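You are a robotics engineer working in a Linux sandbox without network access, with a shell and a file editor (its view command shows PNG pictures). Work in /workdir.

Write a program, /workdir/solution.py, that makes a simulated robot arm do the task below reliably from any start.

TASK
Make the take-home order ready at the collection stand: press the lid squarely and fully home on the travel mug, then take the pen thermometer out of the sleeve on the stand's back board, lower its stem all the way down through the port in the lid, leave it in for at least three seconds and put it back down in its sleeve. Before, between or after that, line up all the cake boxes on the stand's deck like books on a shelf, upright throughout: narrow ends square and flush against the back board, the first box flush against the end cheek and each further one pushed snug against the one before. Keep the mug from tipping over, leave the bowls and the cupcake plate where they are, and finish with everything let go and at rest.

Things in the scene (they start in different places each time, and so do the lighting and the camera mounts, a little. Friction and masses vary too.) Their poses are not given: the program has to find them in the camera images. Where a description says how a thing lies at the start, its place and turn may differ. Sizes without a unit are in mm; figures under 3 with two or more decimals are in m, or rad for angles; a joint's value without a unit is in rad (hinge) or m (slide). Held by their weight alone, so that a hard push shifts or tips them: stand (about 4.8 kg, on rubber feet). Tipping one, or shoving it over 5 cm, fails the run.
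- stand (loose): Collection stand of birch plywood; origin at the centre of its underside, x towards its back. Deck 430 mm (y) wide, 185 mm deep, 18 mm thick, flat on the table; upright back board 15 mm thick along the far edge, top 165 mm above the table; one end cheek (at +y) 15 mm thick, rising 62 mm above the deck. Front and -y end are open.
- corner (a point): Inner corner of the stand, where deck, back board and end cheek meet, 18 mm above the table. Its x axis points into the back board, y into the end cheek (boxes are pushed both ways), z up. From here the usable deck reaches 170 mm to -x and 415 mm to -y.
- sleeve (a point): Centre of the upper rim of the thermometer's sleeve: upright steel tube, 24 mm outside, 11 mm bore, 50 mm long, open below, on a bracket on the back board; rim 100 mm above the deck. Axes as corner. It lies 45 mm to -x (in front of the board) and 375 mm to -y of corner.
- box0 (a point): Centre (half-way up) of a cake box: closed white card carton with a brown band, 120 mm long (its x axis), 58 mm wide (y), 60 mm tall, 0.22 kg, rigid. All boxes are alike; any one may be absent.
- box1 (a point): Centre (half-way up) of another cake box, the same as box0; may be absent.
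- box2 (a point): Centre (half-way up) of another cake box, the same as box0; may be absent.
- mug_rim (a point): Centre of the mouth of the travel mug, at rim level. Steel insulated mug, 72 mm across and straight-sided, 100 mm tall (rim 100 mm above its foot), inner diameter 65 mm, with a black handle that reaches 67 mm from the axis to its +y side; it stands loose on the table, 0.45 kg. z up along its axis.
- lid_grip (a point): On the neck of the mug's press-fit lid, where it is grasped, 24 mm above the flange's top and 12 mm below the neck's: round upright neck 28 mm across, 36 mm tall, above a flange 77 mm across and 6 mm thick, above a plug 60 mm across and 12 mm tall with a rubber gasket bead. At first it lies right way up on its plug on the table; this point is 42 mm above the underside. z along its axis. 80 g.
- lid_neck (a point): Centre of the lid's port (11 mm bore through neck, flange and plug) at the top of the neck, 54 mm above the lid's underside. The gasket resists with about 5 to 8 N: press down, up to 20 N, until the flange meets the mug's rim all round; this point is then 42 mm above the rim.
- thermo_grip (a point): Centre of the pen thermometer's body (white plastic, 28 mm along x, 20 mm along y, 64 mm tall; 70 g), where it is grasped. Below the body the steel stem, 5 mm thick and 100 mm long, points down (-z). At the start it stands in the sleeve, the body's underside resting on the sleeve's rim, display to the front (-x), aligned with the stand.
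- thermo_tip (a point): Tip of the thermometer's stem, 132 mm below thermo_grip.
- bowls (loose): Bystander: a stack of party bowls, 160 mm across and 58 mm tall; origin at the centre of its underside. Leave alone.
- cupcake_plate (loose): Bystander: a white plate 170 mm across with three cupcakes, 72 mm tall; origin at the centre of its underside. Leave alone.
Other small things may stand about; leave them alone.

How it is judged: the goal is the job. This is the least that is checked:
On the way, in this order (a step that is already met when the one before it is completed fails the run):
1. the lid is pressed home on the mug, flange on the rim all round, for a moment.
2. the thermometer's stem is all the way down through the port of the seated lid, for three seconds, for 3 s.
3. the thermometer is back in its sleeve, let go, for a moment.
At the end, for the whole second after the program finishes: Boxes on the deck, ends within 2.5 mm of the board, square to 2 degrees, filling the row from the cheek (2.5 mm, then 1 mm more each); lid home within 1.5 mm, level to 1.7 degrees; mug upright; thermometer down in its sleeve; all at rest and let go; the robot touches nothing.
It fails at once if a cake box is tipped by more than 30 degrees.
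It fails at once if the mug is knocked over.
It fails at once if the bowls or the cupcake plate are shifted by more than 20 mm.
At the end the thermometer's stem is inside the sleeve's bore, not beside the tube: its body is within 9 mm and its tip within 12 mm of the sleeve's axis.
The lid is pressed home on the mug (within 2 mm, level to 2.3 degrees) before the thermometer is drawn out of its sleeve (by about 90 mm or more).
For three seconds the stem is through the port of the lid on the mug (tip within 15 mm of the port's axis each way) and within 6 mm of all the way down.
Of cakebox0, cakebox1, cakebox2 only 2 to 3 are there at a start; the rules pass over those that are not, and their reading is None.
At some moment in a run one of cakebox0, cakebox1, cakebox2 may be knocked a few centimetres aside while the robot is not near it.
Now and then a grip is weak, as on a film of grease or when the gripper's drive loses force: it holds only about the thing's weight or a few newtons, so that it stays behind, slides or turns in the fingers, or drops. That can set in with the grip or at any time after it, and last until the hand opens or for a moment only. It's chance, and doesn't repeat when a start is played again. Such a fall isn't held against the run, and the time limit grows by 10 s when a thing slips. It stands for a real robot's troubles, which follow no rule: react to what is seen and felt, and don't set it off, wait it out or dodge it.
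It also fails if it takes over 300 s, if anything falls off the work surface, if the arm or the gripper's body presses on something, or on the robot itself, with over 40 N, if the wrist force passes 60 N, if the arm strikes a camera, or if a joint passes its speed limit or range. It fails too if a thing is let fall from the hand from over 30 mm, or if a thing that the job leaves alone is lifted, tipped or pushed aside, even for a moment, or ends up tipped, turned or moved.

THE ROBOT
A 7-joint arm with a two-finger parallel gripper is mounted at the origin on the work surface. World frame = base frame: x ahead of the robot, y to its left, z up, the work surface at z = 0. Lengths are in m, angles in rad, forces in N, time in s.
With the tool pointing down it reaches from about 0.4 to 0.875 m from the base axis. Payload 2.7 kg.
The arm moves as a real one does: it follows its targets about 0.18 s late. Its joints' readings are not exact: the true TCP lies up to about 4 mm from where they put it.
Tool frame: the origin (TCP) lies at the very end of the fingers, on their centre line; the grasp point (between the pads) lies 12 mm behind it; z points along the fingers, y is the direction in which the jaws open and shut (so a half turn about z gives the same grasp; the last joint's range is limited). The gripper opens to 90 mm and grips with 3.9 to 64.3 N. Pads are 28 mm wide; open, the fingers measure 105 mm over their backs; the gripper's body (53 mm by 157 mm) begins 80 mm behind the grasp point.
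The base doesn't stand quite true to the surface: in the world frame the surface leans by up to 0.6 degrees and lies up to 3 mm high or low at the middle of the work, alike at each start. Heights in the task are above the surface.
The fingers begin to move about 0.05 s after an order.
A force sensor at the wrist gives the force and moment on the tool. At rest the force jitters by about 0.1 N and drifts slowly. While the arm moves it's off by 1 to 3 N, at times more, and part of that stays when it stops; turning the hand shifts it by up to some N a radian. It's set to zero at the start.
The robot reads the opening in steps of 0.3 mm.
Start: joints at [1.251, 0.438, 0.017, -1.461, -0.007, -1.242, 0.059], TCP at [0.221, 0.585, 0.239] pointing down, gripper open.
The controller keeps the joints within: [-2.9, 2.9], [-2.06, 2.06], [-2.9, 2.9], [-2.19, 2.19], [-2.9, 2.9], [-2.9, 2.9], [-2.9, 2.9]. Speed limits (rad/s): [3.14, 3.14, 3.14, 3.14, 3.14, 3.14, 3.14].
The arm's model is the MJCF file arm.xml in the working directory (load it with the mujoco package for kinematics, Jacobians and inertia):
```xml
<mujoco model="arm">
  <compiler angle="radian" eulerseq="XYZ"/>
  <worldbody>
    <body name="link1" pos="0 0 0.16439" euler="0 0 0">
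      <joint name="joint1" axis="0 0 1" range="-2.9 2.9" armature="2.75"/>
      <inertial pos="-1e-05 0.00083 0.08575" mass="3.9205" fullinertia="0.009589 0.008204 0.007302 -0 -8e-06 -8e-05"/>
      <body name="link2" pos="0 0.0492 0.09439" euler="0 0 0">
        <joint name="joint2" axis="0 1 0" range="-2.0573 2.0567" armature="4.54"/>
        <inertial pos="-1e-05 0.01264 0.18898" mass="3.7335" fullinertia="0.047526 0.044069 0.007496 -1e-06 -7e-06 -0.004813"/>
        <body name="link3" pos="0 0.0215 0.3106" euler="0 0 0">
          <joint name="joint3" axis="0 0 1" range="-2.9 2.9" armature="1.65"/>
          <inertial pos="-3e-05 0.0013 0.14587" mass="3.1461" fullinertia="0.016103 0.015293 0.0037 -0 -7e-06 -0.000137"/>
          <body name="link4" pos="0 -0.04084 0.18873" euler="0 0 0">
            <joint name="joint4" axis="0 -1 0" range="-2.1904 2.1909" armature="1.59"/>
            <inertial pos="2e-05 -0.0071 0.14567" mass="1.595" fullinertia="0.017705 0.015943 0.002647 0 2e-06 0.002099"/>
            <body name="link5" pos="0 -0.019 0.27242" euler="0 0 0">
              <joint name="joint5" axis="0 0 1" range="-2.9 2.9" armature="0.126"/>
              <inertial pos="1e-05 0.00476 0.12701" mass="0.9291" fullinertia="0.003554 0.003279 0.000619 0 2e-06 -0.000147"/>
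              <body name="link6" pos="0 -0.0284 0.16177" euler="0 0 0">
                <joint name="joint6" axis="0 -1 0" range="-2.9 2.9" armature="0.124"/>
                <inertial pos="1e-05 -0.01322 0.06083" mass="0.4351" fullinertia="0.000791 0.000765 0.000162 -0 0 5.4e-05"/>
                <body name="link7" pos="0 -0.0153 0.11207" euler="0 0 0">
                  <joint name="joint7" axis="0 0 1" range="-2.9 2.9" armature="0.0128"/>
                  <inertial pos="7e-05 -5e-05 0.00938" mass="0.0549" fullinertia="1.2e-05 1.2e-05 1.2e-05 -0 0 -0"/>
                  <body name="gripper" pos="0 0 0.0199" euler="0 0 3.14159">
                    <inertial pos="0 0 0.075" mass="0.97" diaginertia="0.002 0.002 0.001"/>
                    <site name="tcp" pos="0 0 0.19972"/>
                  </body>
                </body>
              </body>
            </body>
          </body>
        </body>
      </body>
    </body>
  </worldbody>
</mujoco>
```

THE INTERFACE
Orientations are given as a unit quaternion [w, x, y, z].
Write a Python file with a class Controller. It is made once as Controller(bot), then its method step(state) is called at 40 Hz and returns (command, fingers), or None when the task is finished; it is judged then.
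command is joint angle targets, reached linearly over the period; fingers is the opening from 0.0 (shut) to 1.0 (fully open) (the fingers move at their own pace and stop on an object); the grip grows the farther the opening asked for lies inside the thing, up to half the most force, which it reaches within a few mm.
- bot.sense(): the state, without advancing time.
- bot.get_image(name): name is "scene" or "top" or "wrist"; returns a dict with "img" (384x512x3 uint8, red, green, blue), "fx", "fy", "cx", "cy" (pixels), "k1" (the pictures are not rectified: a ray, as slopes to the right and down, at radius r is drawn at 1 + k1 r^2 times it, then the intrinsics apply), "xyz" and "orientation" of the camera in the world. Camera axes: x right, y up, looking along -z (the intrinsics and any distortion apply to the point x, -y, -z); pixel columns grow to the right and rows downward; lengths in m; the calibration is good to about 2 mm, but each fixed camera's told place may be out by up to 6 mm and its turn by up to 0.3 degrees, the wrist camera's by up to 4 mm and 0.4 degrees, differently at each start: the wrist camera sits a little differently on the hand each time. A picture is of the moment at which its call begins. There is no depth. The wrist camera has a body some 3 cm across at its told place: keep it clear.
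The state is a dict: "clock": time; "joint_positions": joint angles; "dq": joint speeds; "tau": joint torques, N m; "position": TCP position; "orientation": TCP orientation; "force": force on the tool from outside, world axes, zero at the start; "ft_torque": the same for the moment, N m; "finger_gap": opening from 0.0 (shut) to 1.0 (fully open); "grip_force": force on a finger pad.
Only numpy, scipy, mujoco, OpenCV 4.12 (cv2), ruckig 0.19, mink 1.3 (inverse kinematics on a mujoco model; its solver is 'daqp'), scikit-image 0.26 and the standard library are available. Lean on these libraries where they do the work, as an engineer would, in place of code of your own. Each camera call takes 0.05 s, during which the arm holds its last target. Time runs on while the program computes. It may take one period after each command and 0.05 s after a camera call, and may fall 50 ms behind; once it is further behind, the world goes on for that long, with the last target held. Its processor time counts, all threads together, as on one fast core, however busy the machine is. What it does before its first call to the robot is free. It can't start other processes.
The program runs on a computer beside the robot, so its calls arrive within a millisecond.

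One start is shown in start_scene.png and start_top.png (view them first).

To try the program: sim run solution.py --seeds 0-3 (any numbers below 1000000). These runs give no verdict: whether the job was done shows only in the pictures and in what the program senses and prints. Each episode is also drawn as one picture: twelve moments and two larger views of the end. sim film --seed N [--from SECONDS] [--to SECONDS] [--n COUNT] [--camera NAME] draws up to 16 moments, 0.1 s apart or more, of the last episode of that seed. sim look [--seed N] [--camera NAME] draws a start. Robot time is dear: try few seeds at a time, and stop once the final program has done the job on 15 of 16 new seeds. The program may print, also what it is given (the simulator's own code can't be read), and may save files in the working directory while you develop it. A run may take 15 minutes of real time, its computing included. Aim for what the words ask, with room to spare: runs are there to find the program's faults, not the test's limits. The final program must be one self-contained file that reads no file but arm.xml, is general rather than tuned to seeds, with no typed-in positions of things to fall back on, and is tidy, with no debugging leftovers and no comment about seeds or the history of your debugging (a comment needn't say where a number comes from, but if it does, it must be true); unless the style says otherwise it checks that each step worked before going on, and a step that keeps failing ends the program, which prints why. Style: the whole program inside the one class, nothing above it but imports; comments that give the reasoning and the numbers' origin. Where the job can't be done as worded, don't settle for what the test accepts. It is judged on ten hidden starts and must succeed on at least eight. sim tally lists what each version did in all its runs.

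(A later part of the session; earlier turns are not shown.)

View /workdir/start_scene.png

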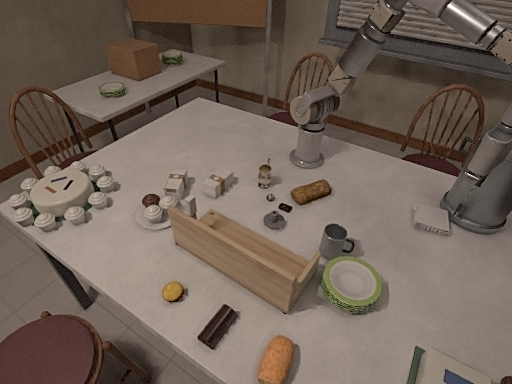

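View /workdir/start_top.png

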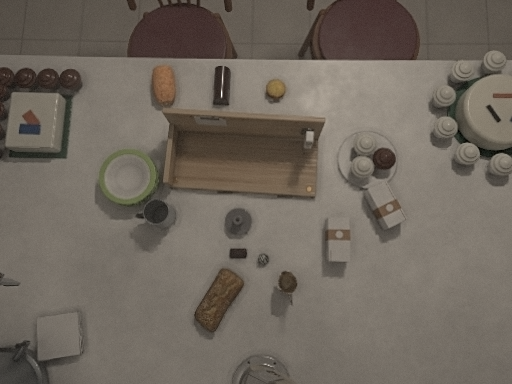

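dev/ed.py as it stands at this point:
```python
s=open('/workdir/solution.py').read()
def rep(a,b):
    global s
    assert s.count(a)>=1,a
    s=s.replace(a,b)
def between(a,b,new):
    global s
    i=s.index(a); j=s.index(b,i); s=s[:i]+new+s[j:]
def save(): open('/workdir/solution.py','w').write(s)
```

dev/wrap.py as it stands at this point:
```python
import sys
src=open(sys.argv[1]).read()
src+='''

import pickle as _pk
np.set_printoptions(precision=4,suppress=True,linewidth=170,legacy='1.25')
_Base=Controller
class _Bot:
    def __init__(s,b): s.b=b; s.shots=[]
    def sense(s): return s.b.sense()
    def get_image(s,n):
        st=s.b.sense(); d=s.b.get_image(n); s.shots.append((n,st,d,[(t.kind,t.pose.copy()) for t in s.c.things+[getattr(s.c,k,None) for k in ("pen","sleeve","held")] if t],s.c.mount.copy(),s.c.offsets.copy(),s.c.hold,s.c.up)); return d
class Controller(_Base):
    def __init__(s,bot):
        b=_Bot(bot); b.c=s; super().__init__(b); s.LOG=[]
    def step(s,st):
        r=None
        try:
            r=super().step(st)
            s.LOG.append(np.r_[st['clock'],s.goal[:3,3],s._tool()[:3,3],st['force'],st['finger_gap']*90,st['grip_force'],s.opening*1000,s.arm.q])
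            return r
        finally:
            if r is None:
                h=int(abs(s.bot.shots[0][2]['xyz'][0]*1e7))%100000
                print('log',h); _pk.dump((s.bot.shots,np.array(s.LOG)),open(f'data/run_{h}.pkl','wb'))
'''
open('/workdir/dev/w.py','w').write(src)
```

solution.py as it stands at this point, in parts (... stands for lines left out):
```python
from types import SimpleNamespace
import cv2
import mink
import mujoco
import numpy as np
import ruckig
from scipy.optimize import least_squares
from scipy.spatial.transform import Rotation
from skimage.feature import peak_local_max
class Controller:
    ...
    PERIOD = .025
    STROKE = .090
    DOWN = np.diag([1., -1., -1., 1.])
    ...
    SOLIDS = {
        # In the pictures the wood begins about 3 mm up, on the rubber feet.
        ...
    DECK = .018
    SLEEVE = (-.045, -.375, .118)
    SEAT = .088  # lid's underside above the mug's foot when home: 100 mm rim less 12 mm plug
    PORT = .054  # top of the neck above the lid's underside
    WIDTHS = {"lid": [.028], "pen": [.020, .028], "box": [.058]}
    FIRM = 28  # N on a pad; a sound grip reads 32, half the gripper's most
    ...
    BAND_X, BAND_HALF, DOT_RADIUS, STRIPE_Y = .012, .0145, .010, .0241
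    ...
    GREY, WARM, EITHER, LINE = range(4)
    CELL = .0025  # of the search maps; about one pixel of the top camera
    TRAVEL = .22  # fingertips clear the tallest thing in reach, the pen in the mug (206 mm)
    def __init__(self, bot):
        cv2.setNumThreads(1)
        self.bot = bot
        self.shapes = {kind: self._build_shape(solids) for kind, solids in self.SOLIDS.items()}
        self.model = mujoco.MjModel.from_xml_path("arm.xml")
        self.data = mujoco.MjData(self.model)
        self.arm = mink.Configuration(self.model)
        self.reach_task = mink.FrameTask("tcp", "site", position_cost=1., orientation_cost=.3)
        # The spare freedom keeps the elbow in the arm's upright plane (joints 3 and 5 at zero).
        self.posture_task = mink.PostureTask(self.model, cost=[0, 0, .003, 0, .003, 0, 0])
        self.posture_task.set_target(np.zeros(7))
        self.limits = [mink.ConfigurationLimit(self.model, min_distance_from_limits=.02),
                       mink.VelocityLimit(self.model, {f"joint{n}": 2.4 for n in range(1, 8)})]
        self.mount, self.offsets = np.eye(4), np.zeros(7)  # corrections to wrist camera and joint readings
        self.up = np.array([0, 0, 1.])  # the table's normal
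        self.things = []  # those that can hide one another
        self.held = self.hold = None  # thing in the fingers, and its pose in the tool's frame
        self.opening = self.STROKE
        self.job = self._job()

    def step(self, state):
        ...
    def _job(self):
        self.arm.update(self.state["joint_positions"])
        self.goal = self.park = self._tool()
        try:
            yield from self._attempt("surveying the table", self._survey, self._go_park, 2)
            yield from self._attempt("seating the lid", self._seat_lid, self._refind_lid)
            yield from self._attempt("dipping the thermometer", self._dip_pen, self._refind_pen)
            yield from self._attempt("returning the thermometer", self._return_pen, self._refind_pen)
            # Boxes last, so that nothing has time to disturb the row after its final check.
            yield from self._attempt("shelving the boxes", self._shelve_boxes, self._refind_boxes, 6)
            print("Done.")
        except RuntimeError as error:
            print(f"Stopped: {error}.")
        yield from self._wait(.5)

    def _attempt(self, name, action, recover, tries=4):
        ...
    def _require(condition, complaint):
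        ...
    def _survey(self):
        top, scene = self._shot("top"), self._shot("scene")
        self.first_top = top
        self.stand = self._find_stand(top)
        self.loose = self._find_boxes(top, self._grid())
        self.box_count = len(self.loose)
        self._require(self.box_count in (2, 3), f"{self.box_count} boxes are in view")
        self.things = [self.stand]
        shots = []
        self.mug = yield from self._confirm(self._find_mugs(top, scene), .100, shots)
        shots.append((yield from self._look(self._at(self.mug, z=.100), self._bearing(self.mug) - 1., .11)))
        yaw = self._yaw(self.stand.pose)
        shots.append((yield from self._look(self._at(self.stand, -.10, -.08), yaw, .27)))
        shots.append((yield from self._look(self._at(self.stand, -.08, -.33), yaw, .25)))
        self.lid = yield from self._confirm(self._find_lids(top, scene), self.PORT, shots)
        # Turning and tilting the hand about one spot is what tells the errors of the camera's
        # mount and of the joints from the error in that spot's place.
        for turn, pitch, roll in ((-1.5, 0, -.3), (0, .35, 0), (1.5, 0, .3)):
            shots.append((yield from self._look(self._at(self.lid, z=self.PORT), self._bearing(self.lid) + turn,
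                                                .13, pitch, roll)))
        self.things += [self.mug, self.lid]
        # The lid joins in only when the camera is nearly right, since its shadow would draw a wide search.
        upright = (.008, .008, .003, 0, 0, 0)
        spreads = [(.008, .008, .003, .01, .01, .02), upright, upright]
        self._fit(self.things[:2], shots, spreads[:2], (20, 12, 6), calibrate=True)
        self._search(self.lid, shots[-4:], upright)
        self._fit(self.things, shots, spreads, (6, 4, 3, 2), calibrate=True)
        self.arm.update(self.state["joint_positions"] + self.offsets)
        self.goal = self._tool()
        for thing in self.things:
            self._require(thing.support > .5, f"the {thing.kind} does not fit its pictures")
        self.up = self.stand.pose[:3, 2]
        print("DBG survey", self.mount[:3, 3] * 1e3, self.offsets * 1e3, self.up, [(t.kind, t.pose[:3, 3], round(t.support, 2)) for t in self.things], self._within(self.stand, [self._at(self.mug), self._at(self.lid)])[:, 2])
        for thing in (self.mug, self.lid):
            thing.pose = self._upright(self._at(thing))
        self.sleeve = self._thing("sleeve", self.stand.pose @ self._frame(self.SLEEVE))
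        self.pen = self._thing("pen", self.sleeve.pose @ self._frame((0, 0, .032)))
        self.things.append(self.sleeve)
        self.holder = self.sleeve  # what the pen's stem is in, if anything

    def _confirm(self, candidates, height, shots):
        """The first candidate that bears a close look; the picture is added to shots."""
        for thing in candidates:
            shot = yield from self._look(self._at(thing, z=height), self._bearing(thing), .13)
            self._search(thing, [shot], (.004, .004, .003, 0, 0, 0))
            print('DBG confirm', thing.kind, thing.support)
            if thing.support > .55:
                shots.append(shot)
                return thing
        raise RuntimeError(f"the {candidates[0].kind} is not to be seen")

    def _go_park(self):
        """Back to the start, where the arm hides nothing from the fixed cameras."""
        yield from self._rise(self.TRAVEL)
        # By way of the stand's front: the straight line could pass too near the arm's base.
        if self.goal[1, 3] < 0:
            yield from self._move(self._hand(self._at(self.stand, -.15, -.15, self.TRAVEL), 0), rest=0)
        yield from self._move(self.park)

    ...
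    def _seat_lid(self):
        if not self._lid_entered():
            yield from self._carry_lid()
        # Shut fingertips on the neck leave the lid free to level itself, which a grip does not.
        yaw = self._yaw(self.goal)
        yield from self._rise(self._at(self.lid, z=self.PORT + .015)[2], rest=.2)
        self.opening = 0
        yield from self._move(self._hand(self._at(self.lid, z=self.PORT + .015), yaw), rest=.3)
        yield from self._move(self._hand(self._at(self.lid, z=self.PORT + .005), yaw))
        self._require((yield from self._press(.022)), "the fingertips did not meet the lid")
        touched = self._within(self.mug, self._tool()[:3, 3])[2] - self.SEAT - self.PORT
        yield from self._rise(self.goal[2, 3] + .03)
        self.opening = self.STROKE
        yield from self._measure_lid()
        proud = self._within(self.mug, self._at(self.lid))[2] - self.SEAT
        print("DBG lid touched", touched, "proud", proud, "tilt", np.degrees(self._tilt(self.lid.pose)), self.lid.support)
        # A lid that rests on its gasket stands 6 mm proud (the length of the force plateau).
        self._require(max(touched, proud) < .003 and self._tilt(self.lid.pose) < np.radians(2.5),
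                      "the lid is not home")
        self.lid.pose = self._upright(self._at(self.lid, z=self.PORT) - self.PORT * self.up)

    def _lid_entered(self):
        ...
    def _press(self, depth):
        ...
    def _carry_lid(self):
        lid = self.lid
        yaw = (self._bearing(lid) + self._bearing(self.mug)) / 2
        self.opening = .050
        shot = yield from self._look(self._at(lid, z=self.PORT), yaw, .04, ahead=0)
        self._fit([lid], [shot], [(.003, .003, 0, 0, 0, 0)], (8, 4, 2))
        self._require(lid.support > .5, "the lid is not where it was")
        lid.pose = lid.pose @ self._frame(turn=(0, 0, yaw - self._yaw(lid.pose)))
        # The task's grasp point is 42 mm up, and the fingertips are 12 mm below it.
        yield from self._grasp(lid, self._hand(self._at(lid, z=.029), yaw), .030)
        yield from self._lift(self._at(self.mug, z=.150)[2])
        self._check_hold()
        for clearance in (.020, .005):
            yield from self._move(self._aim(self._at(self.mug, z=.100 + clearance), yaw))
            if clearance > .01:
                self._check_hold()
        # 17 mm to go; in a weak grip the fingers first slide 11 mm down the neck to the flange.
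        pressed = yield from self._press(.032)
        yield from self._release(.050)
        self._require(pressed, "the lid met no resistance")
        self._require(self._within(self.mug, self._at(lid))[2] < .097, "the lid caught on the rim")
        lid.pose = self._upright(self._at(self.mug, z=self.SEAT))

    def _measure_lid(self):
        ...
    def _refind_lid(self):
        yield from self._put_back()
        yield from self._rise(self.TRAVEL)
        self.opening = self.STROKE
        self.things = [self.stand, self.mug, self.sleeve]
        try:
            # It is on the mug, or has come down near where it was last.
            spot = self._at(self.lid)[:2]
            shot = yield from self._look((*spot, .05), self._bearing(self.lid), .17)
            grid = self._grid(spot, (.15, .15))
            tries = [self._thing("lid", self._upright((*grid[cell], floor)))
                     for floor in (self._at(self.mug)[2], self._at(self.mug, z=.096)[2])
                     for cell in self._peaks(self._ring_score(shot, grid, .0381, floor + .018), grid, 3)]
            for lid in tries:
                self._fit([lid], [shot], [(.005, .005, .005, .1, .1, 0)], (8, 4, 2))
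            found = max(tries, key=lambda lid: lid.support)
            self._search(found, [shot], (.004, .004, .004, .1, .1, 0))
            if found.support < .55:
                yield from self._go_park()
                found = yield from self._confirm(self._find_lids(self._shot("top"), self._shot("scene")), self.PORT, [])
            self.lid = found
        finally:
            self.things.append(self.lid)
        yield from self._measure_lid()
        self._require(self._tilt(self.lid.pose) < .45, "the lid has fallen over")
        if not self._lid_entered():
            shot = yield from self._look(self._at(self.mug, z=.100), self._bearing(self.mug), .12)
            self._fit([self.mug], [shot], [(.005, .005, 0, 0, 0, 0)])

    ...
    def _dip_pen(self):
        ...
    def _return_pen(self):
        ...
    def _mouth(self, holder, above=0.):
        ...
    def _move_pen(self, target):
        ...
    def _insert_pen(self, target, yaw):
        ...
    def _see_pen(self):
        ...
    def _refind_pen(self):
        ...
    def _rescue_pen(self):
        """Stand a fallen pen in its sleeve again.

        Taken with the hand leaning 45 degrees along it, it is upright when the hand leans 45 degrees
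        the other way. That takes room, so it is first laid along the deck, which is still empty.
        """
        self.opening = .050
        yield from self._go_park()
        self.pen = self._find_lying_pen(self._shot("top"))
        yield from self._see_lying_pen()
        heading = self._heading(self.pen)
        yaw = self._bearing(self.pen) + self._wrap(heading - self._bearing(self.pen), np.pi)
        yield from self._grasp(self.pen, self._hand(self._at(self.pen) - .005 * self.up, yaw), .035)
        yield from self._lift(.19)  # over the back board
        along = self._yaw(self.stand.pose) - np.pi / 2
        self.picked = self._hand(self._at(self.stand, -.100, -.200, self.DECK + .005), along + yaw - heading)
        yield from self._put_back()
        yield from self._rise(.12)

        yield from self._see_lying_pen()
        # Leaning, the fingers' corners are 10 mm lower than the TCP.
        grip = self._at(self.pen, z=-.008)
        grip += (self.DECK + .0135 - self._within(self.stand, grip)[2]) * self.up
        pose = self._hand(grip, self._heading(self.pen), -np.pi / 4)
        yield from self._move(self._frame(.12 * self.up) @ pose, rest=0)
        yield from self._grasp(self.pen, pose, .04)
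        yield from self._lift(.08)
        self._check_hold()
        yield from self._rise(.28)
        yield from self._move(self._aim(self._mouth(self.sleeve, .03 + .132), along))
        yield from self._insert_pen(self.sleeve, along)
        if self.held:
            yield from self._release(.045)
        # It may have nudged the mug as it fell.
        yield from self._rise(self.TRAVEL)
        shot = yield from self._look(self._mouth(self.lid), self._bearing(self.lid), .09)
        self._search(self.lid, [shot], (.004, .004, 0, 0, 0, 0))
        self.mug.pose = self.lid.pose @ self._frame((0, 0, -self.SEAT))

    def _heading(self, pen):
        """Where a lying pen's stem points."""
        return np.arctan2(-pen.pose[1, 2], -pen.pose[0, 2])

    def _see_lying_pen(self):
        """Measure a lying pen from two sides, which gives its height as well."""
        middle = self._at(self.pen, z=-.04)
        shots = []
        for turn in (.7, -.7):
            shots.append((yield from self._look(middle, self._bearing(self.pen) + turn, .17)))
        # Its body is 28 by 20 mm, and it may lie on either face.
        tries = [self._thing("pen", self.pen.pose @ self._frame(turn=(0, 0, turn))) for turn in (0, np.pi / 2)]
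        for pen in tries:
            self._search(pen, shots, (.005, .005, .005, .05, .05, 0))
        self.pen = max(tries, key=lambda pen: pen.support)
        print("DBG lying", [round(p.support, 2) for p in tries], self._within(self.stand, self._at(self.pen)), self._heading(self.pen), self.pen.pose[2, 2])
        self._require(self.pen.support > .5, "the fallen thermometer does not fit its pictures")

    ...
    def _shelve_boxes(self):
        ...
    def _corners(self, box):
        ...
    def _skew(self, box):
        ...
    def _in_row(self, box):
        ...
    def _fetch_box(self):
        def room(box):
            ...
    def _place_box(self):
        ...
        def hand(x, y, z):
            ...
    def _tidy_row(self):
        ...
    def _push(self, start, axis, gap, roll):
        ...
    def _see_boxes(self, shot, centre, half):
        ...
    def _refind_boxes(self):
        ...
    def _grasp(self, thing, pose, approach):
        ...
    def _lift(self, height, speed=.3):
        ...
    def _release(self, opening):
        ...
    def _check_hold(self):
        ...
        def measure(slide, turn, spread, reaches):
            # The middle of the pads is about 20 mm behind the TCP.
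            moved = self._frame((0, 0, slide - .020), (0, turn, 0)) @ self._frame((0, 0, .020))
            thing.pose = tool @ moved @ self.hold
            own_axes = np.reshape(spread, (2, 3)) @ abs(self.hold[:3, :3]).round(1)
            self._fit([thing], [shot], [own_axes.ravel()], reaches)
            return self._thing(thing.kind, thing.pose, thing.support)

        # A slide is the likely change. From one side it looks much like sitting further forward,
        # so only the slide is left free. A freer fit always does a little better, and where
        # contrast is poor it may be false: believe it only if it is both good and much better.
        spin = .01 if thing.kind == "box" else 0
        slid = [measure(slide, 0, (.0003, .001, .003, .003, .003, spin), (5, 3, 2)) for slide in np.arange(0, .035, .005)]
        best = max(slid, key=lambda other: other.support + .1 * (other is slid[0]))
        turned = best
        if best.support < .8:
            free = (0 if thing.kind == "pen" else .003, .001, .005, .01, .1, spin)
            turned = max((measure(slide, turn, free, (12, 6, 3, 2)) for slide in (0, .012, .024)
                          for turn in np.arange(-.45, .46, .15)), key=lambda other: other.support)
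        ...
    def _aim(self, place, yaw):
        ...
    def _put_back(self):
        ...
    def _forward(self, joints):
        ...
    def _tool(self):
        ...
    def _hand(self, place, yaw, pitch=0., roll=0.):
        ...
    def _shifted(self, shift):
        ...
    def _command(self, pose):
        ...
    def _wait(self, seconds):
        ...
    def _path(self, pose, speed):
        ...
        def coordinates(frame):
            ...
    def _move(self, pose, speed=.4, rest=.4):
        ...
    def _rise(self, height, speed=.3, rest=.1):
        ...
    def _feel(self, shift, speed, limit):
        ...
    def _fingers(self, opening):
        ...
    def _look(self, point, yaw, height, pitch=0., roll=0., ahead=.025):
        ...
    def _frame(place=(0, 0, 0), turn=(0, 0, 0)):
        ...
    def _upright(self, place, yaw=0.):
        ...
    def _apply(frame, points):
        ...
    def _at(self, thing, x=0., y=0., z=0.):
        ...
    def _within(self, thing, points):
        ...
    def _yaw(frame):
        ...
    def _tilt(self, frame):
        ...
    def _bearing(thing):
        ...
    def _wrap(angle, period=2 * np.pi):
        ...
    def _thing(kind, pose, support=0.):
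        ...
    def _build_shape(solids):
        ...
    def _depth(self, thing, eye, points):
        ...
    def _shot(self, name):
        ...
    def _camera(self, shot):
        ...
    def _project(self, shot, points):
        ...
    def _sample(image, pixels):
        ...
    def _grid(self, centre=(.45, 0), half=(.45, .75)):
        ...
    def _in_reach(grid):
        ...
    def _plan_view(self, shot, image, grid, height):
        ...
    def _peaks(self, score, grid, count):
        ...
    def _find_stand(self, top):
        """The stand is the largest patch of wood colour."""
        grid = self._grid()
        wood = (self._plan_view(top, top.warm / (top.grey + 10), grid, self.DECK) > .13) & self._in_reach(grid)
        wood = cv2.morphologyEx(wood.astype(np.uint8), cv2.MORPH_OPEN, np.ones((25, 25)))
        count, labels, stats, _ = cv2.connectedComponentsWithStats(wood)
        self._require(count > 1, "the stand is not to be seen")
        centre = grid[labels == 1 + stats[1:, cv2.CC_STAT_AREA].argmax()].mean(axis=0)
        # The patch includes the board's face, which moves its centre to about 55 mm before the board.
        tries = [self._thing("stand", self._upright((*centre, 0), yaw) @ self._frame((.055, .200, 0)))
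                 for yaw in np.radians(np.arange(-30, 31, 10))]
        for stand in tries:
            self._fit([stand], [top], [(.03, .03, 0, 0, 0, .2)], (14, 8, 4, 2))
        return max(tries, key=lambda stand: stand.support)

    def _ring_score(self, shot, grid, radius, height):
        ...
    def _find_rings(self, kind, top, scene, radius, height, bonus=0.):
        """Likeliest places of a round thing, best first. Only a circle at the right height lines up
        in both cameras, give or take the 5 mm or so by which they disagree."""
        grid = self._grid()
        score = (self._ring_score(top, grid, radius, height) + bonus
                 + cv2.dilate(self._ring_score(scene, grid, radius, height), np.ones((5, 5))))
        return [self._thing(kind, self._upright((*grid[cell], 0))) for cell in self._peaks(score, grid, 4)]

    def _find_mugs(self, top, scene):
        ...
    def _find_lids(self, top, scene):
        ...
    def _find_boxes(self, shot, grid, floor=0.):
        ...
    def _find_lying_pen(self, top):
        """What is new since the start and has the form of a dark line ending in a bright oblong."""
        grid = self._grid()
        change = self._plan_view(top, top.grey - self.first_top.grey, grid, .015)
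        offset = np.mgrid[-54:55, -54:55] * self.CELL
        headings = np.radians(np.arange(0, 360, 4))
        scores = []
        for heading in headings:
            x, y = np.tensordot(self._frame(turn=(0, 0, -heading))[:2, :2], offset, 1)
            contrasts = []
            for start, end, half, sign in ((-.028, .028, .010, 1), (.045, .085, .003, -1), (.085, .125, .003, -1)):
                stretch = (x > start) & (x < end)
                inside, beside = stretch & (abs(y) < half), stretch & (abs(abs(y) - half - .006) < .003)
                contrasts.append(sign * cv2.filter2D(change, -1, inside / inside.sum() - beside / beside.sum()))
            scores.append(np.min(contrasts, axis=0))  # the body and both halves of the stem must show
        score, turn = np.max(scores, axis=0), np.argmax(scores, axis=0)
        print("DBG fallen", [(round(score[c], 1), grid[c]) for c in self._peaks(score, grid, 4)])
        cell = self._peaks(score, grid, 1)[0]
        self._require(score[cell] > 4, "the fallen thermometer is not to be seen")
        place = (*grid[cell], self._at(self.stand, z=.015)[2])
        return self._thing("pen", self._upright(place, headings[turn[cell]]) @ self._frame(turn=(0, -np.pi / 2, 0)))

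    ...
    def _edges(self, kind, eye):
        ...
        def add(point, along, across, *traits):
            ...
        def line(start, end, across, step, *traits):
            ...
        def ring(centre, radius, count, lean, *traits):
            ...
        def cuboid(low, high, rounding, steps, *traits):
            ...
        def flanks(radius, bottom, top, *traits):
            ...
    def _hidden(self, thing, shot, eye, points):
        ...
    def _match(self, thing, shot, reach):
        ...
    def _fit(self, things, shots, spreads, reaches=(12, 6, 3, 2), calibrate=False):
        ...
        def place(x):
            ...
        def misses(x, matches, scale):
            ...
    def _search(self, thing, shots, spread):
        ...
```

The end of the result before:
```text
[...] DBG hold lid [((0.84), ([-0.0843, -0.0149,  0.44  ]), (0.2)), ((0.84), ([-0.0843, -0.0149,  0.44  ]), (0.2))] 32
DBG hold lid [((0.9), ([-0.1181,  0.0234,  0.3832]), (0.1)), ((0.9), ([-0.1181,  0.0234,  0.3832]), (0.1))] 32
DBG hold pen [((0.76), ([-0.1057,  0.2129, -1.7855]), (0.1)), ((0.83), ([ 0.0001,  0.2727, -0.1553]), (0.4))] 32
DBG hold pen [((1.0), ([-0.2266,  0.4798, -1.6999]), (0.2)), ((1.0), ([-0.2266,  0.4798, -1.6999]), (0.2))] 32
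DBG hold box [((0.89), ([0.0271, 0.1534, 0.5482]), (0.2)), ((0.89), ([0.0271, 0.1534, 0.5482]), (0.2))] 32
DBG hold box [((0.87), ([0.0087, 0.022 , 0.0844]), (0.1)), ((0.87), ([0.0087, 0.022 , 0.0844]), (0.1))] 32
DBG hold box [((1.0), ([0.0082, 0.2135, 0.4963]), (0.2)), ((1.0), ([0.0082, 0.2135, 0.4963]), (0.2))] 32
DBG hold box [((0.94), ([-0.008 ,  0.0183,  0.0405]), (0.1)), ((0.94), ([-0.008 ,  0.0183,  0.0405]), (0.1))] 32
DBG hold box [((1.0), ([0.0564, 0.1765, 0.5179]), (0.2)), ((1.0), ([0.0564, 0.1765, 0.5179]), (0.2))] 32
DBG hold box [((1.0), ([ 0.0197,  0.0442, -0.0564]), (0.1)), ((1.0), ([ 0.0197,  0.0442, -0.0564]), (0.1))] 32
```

```bash
cd /workdir/dev; python - <<'E'
from ed import *
rep("np.arange(-.45, .46, .15)","(-.2, -.1, 0, .1, .2)")
rep("if thing.support > .55:\n                shots","if thing.support > .5:\n                shots")
rep("self.goal = self.park = self._tool()","self.goal, self.start_joints = self._tool(), self.state[\"joint_positions\"]")
rep("        yield from self._move(self.park)","        self.opening = self.STROKE\n        yield from self._move(self._forward(self.start_joints + self.offsets))")
rep('''        self.opening = .050
        yield from self._go_park()
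        self.pen = self._find_lying_pen(self._shot("top"))
''','''        yield from self._go_park()
        self.pen = self._find_lying_pen(self._shot("top"))
        self.opening = .046
''')
rep('''        grid = self._grid()
        change =''','''        grid = self._grid(self._at(self.pen)[:2], (.4, .4))
        change =''')
save()
E
cat > inj.py <<'E'

_B2=Controller
class Controller(_B2):
    "dev only: opens the fingers once in mid-carry for each kind in PLAN"
    done=set(); n=0
    def _command(s,pose):
        if s.held and s.held.kind in PLAN and s.held.kind not in s.done and np.linalg.norm((s._tool()-s.picked)[:2,3])>PLAN[s.held.kind]*(.4+.6*(s.stand.pose[0,3]*1e3%1)):
            s.done.add(s.held.kind); s.n=7; s.opening=s.width+.004; print(round(s.state['clock'],1),'INJECT',s.held.kind,s._within(s.stand,s._tool()[:3,3]))
        if s.n:
            s.n-=1
            if s.n==0: s.opening=0
        yield from super()._command(pose)
    def _shelve_boxes(s):
        if 'box' in PLAN: yield from super()._shelve_boxes()
E
cd ..; python dev/wrap.py solution.py; (cat dev/w.py dev/inj.py; echo "PLAN={'pen':.45}") > dev/w2.py; time sim run dev/w2.py --seeds 10-12 | grep -v -e "DBG survey" -e "DBG hold lid" | sed 's/array//g' | cut -c1-220
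```

```text
seed 10: ran (116.15 s, 10.05 s of it while the program computed)
  peaks (forces smoothed over 0.04 s; joint_speed as a share of its limit): {'wrist_N': 21.97, 'joint_speed': 0.76}
  printed:
    DBG confirm mug 0.8981481481481481
    DBG confirm lid 0.7606837606837606
    DBG lid touched 0.000865656337586139 proud -0.0004116369734196157 tilt 0.4266825201535938 0.8045454545454546
    DBG see pen [1.0, 0.53, 0.23, 0.42, 0.22, 0.57] [0.     0.0001 0.032 ] 0.008551791644622834
    46.3 INJECT pen [-0.2567 -0.022   0.2846]
    46.7 s, dipping the thermometer, try 1: the pen slipped out of the fingers
    DBG fallen [(23.8, ([0.2774, 0.1913])), (19.2, ([0.3074, 0.1088])), (13.8, ([0.3574, 0.1738])), (13.1, ([ 0.4199, -0.1012]))]
    DBG lying [0.76, 0.57] [-0.4227  0.0785  0.0125] -0.0036314675517177667 -0.1117913630044035
    DBG lying [0.87, 0.65] [-0.101  -0.1982  0.0216] -1.5464398270513722 -0.11422283719005488
    DBG hold pen [(0.96, ([-1.6529, -2.4086, 22.1921]), 96.4), (0.96, ([-1.6529, -2.4086, 22.1921]), 96.4)] 32
    DBG pen rests True 0.04932045573231388
    86.4 s, dipping the thermometer, try 2: the stem jammed in the bore
    DBG fallen [(28.4, ([ 0.7441, -0.0341])), (24.9, ([0.7466, 0.0509])), (22.2, ([ 0.7341, -0.0991])), (22.1, ([ 0.5791, -0.3091]))]
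    DBG lying [0.08, 0.08] [ 0.0314 -0.1364  0.0124] 1.3910891623347692 0.005409894713603953
    103.3 s, dipping the thermometer, try 3: the fallen thermometer does not fit its pictures
    DBG fallen [(28.0, ([ 0.7442, -0.0341])), (24.8, ([0.7467, 0.0509])), (22.4, ([ 0.5792, -0.3091])), (22.2, ([ 0.7342, -0.0991]))]
    DBG lying [0.07, 0.08] [ 0.0372 -0.1425  0.0151] 1.3893630822391672 -0.01767967110404395
    113.3 s, dipping the thermometer, try 4: the fallen thermometer does not fit its pictures
    Stopped: dipping the thermometer failed 4 times, the last time because the fallen thermometer does not fit its pictures.
    log 11339
seed 11: ran (131.35 s, 7.15 s of it while the program computed)
  peaks (forces smoothed over 0.04 s; joint_speed as a share of its limit): {'wrist_N': 15.88, 'joint_speed': 0.77}
  printed:
    DBG confirm mug 0.8148148148148148
    DBG confirm lid 0.717948717948718
    DBG lid touched -0.000846746233380137 proud -0.001108333805411879 tilt 0.6862816347204751 0.8772727272727273
    DBG see pen [0.75, 0.57, 0.43, 0.5, 0.3, 0.53] [-0.0008 -0.0007  0.032 ] 0.0028500752733554707
    46.5 INJECT pen [-0.2373  0.0262  0.2843]
    46.8 s, dipping the thermometer, try 1: the pen slipped out of the fingers
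    DBG fallen [(22.3, ([0.2316, 0.2397])), (11.8, ([0.2666, 0.3097])), (4.9, ([0.2841, 0.4297])), (3.8, ([0.3341, 0.4547]))]
    DBG lying [0.77, 0.68] [-0.4463  0.1088  0.0165] 1.3418221704390942 -0.00350169588239703
    DBG lying [0.96, 0.63] [-0.0996 -0.1958  0.0298] -1.4653221380633956 -0.0059551364387040945
    DBG hold pen [(0.78, ([-1.7991,  0.1326, -0.0604]), 90.1), (0.85, ([-8.2571, -0.7404, 18.987 ]), 94.2)] 32
    DBG pen rests True 0.0012721444336117867
    DBG see pen [0.97, 0.38, 0.38, 0.55, 0.57, 0.52] [ 0.0017 -0.0004  0.032 ] -1.5583920032744634
    DBG hold pen [(0.94, ([-0.1984,  0.5901, -0.8617]), 0.3), (0.94, ([-0.1984,  0.5901, -0.8617]), 0.3)] 32
    DBG target lid 0.9134615384615384
    DBG pen rests True 0.0032544089656133045
    DBG hold pen [(0.99, ([-0.1451, -0.0422,  0.2107]), 0.1), (0.99, ([-0.1451, -0.0422,  0.2107]), 0.1)] 32
    DBG target sleeve 1.0
    DBG pen rests True 0.0006755963133233757
    DBG see pen [0.92, 0.38, 0.42, 0.57, 0.45, 0.48] [-0.0015 -0.0007  0.032 ] -1.610190709808944
    Done.
    log 12879
seed 12: ran (128.66 s, 6.91 s of it while the program computed)
  peaks (forces smoothed over 0.04 s; joint_speed as a share of its limit): {'wrist_N': 16.02, 'joint_speed': 0.6}
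  printed:
    DBG confirm mug 0.8888888888888888
    DBG confirm lid 0.8205128205128205
    DBG lid touched 0.00033101675572799055 proud 0.00014770482000969753 tilt 0.4760152296005415 0.8844444444444445
    DBG see pen [1.0, 0.45, 0.33, 0.43, 0.35, 0.52] [-0.0001 -0.0001  0.032 ] -0.0001349215828307937
    44.8 INJECT pen [-0.1348 -0.1613  0.2826]
    45.1 s, dipping the thermometer, try 1: the pen slipped out of the fingers
    DBG fallen [(18.9, ([0.3303, 0.1879])), (11.5, ([0.3978, 0.1954])), (9.2, ([ 0.7528, -0.1696])), (6.7, ([ 0.6978, -0.1671]))]
    DBG lying [0.6, 0.88] [-0.3653 -0.0214  0.0091] -0.14716946331006653 -0.04438822135128962
    DBG lying [0.73, 0.75] [-0.1023 -0.2007  0.0232] -1.4956219176099719 -0.06604078014825047
    DBG hold pen [(0.53, ([-0.7284,  1.3635, -0.9692]), 93.6), (0.58, ([-0.5343, -0.3479, -1.6953]), 98.0)] 32
    DBG pen rests True -0.0020390881525223174
    DBG see pen [0.52, 0.27, 0.48, 0.92, 0.53, 0.27] [ 0.0006 -0.0022  0.032 ] -3.1180028201723777
    DBG hold pen [(0.94, ([-0.1615,  0.1587, -0.5012]), 0.2), (0.94, ([-0.1615,  0.1587, -0.5012]), 0.2)] 32
    DBG target lid 0.8666666666666667
    DBG pen rests True 0.002371029150282983
    DBG hold pen [(0.98, ([-0.067 ,  0.1887,  0.2792]), 0.1), (0.98, ([-0.067 ,  0.1887,  0.2792]), 0.1)] 32
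    DBG target sleeve 1.0
    DBG pen rests True 0.00021626622051963565
    DBG see pen [0.92, 0.47, 0.32, 0.47, 0.33, 0.43] [ 0.0008 -0.0007  0.032 ] -3.13542923993722
    Done.
    log 39863
seed 10 drawn, picture: /workdir/pics/film_55_10.png
seed 11 drawn, picture: /workdir/pics/film_55_11.png
seed 12 drawn, picture: /workdir/pics/film_55_12.png
3 run

real	3m12.206s
user	0m0.047s
sys	0m0.001s
```

```bash
cd /workdir/dev; python - <<'E'
from ed import *
rep('''        yield from self._go_park()
        self.pen = self._find_lying_pen(self._shot("top"))
        self.opening = .046
        yield from self._see_lying_pen()
''','''        if self._at(self.pen)[2] > .05:  # last known in the air, not where a rescue left it
            yield from self._go_park()
            self.pen = self._find_lying_pen(self._shot("top"))
        yield from self._rise(self.TRAVEL)
        self.opening = .046
        yield from self._see_lying_pen()
''')
rep('''        yield from self._see_lying_pen()
        # Leaning''','''        yield from self._see_lying_pen(on_deck=True)
        # Leaning''')
rep('''    def _see_lying_pen(self):
        """Measure a lying pen from two sides, which gives its height as well."""''','''    def _see_lying_pen(self, on_deck=False):
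        """Measure a lying pen from two sides. On the deck it lies flat; elsewhere it may be propped up."""''')
between("        tries = [self._thing(\"pen\", self.pen.pose @ self._frame(turn=(0, 0, turn)))","        self.pen = max(tries, key=lambda pen: pen.support)\n        print(\"DBG lying",'''        x, y, z = self._within(self.stand, self._at(self.pen))
        give = 0 if on_deck else 1
        tries = []
        for face, half, spread in ((0, .014, (.005 * give, .005, .005, .05, .05 * give, 0)),
                                   (np.pi / 2, .010, (.005, .005 * give, .005, .05 * give, .05, 0))):
            place = self._at(self.stand, x, y, self.DECK + half if on_deck else z)
            tries.append(self._thing("pen", self._lying(place, self._heading(self.pen)) @ self._frame(turn=(0, 0, face))))
            self._search(tries[-1], shots, spread)
''')
rep('''    def _heading(self, pen):''','''    def _lying(self, place, heading):
        return self._upright(place, heading) @ self._frame(turn=(0, -np.pi / 2, 0))

    @staticmethod
    def _heading(pen):''')
rep("self._upright(place, headings[turn[cell]]) @ self._frame(turn=(0, -np.pi / 2, 0)))","self._lying(place, headings[turn[cell]]))")
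save()
E
cd ..; python dev/wrap.py solution.py; (cat dev/w.py dev/inj.py; echo "PLAN={'pen':.45}") > dev/w2.py; sim run dev/w2.py --seeds 10 | grep -v -e "DBG survey" -e "DBG hold lid" | sed 's/array//g' | cut -c1-220;  (cat dev/w.py dev/inj.py; echo "PLAN={'lid':.17,'box':.27}") > dev/w2.py; time sim run dev/w2.py --seeds 15-17 | grep -v -e "DBG survey" -e "DBG hold" -e "DBG see" -e "DBG target" -e "pen rests" | sed 's/array//g' | cut -c1-220
```

```text
seed 10: ran (70.16 s, 5.56 s of it while the program computed)
  peaks (forces smoothed over 0.04 s; joint_speed as a share of its limit): {'wrist_N': 17.74, 'joint_speed': 0.57}
  printed:
    DBG confirm mug 0.8888888888888888
    DBG confirm lid 0.7350427350427351
    DBG lid touched 0.000813226615167327 proud -0.00042808914713697577 tilt 0.34486063850215337 0.8
    DBG see pen [1.0, 0.6, 0.32, 0.52, 0.23, 0.58] [-0.     0.     0.032] 0.007024397432791408
    44.0 s, dipping the thermometer, try 1: the grip on the pen gave way
    DBG see pen [0.9, 0.45, 0.27, 0.48, 0.27, 0.58] [-0.001   0.0006  0.032 ] 0.034706938698790435
    DBG see pen [1.0, 0.47, 0.23, 0.52, 0.22, 0.65] [-0.0001  0.0004  0.032 ] 0.014997178374114524
    53.0 INJECT pen [-0.1424 -0.2068  0.2837]
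    53.4 s, dipping the thermometer, try 2: the pen slipped out of the fingers
    DBG fallen [(13.8, ([ 0.4197, -0.1006])), (9.3, ([ 0.3672, -0.1131])), (9.2, ([ 0.5172, -0.1331])), (8.1, ([ 0.4747, -0.1506]))]
    DBG lying [0.31, 0.3] [-0.2774 -0.2092  0.0174] -0.4841660759378236 -0.05058126420805286
    61.9 s, dipping the thermometer, try 3: the fallen thermometer does not fit its pictures
    DBG lying [0.3, 0.3] [-0.2793 -0.2073  0.016 ] -0.4933562861561152 -0.05463451258819689
    67.3 s, dipping the thermometer, try 4: the fallen thermometer does not fit its pictures
    Stopped: dipping the thermometer failed 4 times, the last time because the fallen thermometer does not fit its pictures.
    log 11339
seed 10 drawn, picture: /workdir/pics/film_56_10.png
1 run
seed 15: ran (171.77 s, 5.09 s of it while the program computed)
  peaks (forces smoothed over 0.04 s; joint_speed as a share of its limit): {'wrist_N': 17.48, 'joint_speed': 0.7}
  printed:
    DBG confirm mug 0.8148148148148148
    DBG confirm lid 0.8290598290598291
    23.0 INJECT lid [-0.3246 -0.0781  0.153 ]
    23.3 s, seating the lid, try 1: the lid slipped out of the fingers
    36.4 s, seating the lid, try 2: the grip on the lid gave way
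    DBG lid touched -0.0026967931293393824 proud -0.0004934393527053632 tilt 1.1179830848147025 0.8908296943231441
    DBG box [0.6, 1.0] [-0.2539 -0.4421  0.    ]
    107.4 INJECT box [-0.1954 -0.2424  0.1223]
    107.8 s, shelving the boxes, try 1: the box slipped out of the fingers
    DBG box [0.57, 1.0] [-0.245  -0.1606  0.    ]
    DBG row before placing 0 -0.043000000000000003
    DBG box [1.0, 0.59] [-0.0618 -0.042   0.018 ]
    DBG row [1.5649] [12.8017] [0.2759] [1.0]
    DBG box [1.0, 0.67] [-0.0603 -0.0282  0.018 ]
    DBG row [0.4445] [-0.6158] [0.1984] [1.0]
    DBG box [0.57, 1.0] [-0.3567 -0.5661  0.    ]
    DBG box [0.66, 1.0] [-0.0854 -0.0281  0.018 ]
    DBG row before placing 1 -0.101
    DBG box [1.0, 0.68] [-0.0603 -0.0282  0.018 ]
    DBG box [1.0, 0.57] [-0.0609 -0.0999  0.018 ]
    DBG row [0.3216 0.9402] [-0.629 13.071] [0.1829 0.2225] [1.0, 1.0]
    DBG box [1.0, 0.63] [-0.0604 -0.0279  0.018 ]
    DBG box [1.0, 0.57] [-0.0606 -0.0859  0.018 ]
    DBG row [0.5826 0.6912] [-1.0395 -1.1594] [0.0824 0.0107] [1.0, 1.0]
    Done.
    log 17669
seed 16: stopped at 41.33 s: the force at the wrist passed 60 N (41.33 s, 3.35 s of it while the program computed)
  peaks (forces smoothed over 0.04 s; joint_speed as a share of its limit): {'wrist_N': 60.51, 'joint_speed': 0.57}
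  printed:
    DBG confirm mug 0.8518518518518519
    DBG confirm lid 0.8547008547008547
    23.6 INJECT lid [-0.3253  0.0184  0.1524]
    23.9 s, seating the lid, try 1: the lid slipped out of the fingers
    DBG confirm lid 0.28440366972477066
    DBG confirm lid 0.38461538461538464
    DBG confirm lid 0.6857142857142857
seed 17: stopped at 42.66 s: the force at the wrist passed 60 N (42.66 s, 3.46 s of it while the program computed)
  peaks (forces smoothed over 0.04 s; joint_speed as a share of its limit): {'wrist_N': 61.8, 'joint_speed': 0.57}
  printed:
    DBG confirm mug 0.9629629629629629
    DBG confirm lid 0.7692307692307693
    23.8 INJECT lid [-0.2311  0.072   0.1529]
    24.1 s, seating the lid, try 1: the lid slipped out of the fingers
    29.6 s, seating the lid, try 2: the lid does not fit its pictures
    DBG confirm lid 0.6333333333333333
seed 15 drawn, picture: /workdir/pics/film_59_15.png
seed 16 drawn, picture: /workdir/pics/film_59_16.png
seed 17 drawn, picture: /workdir/pics/film_59_17.png
3 run

real	6m32.984s
user	0m0.054s
sys	0m0.020s
```

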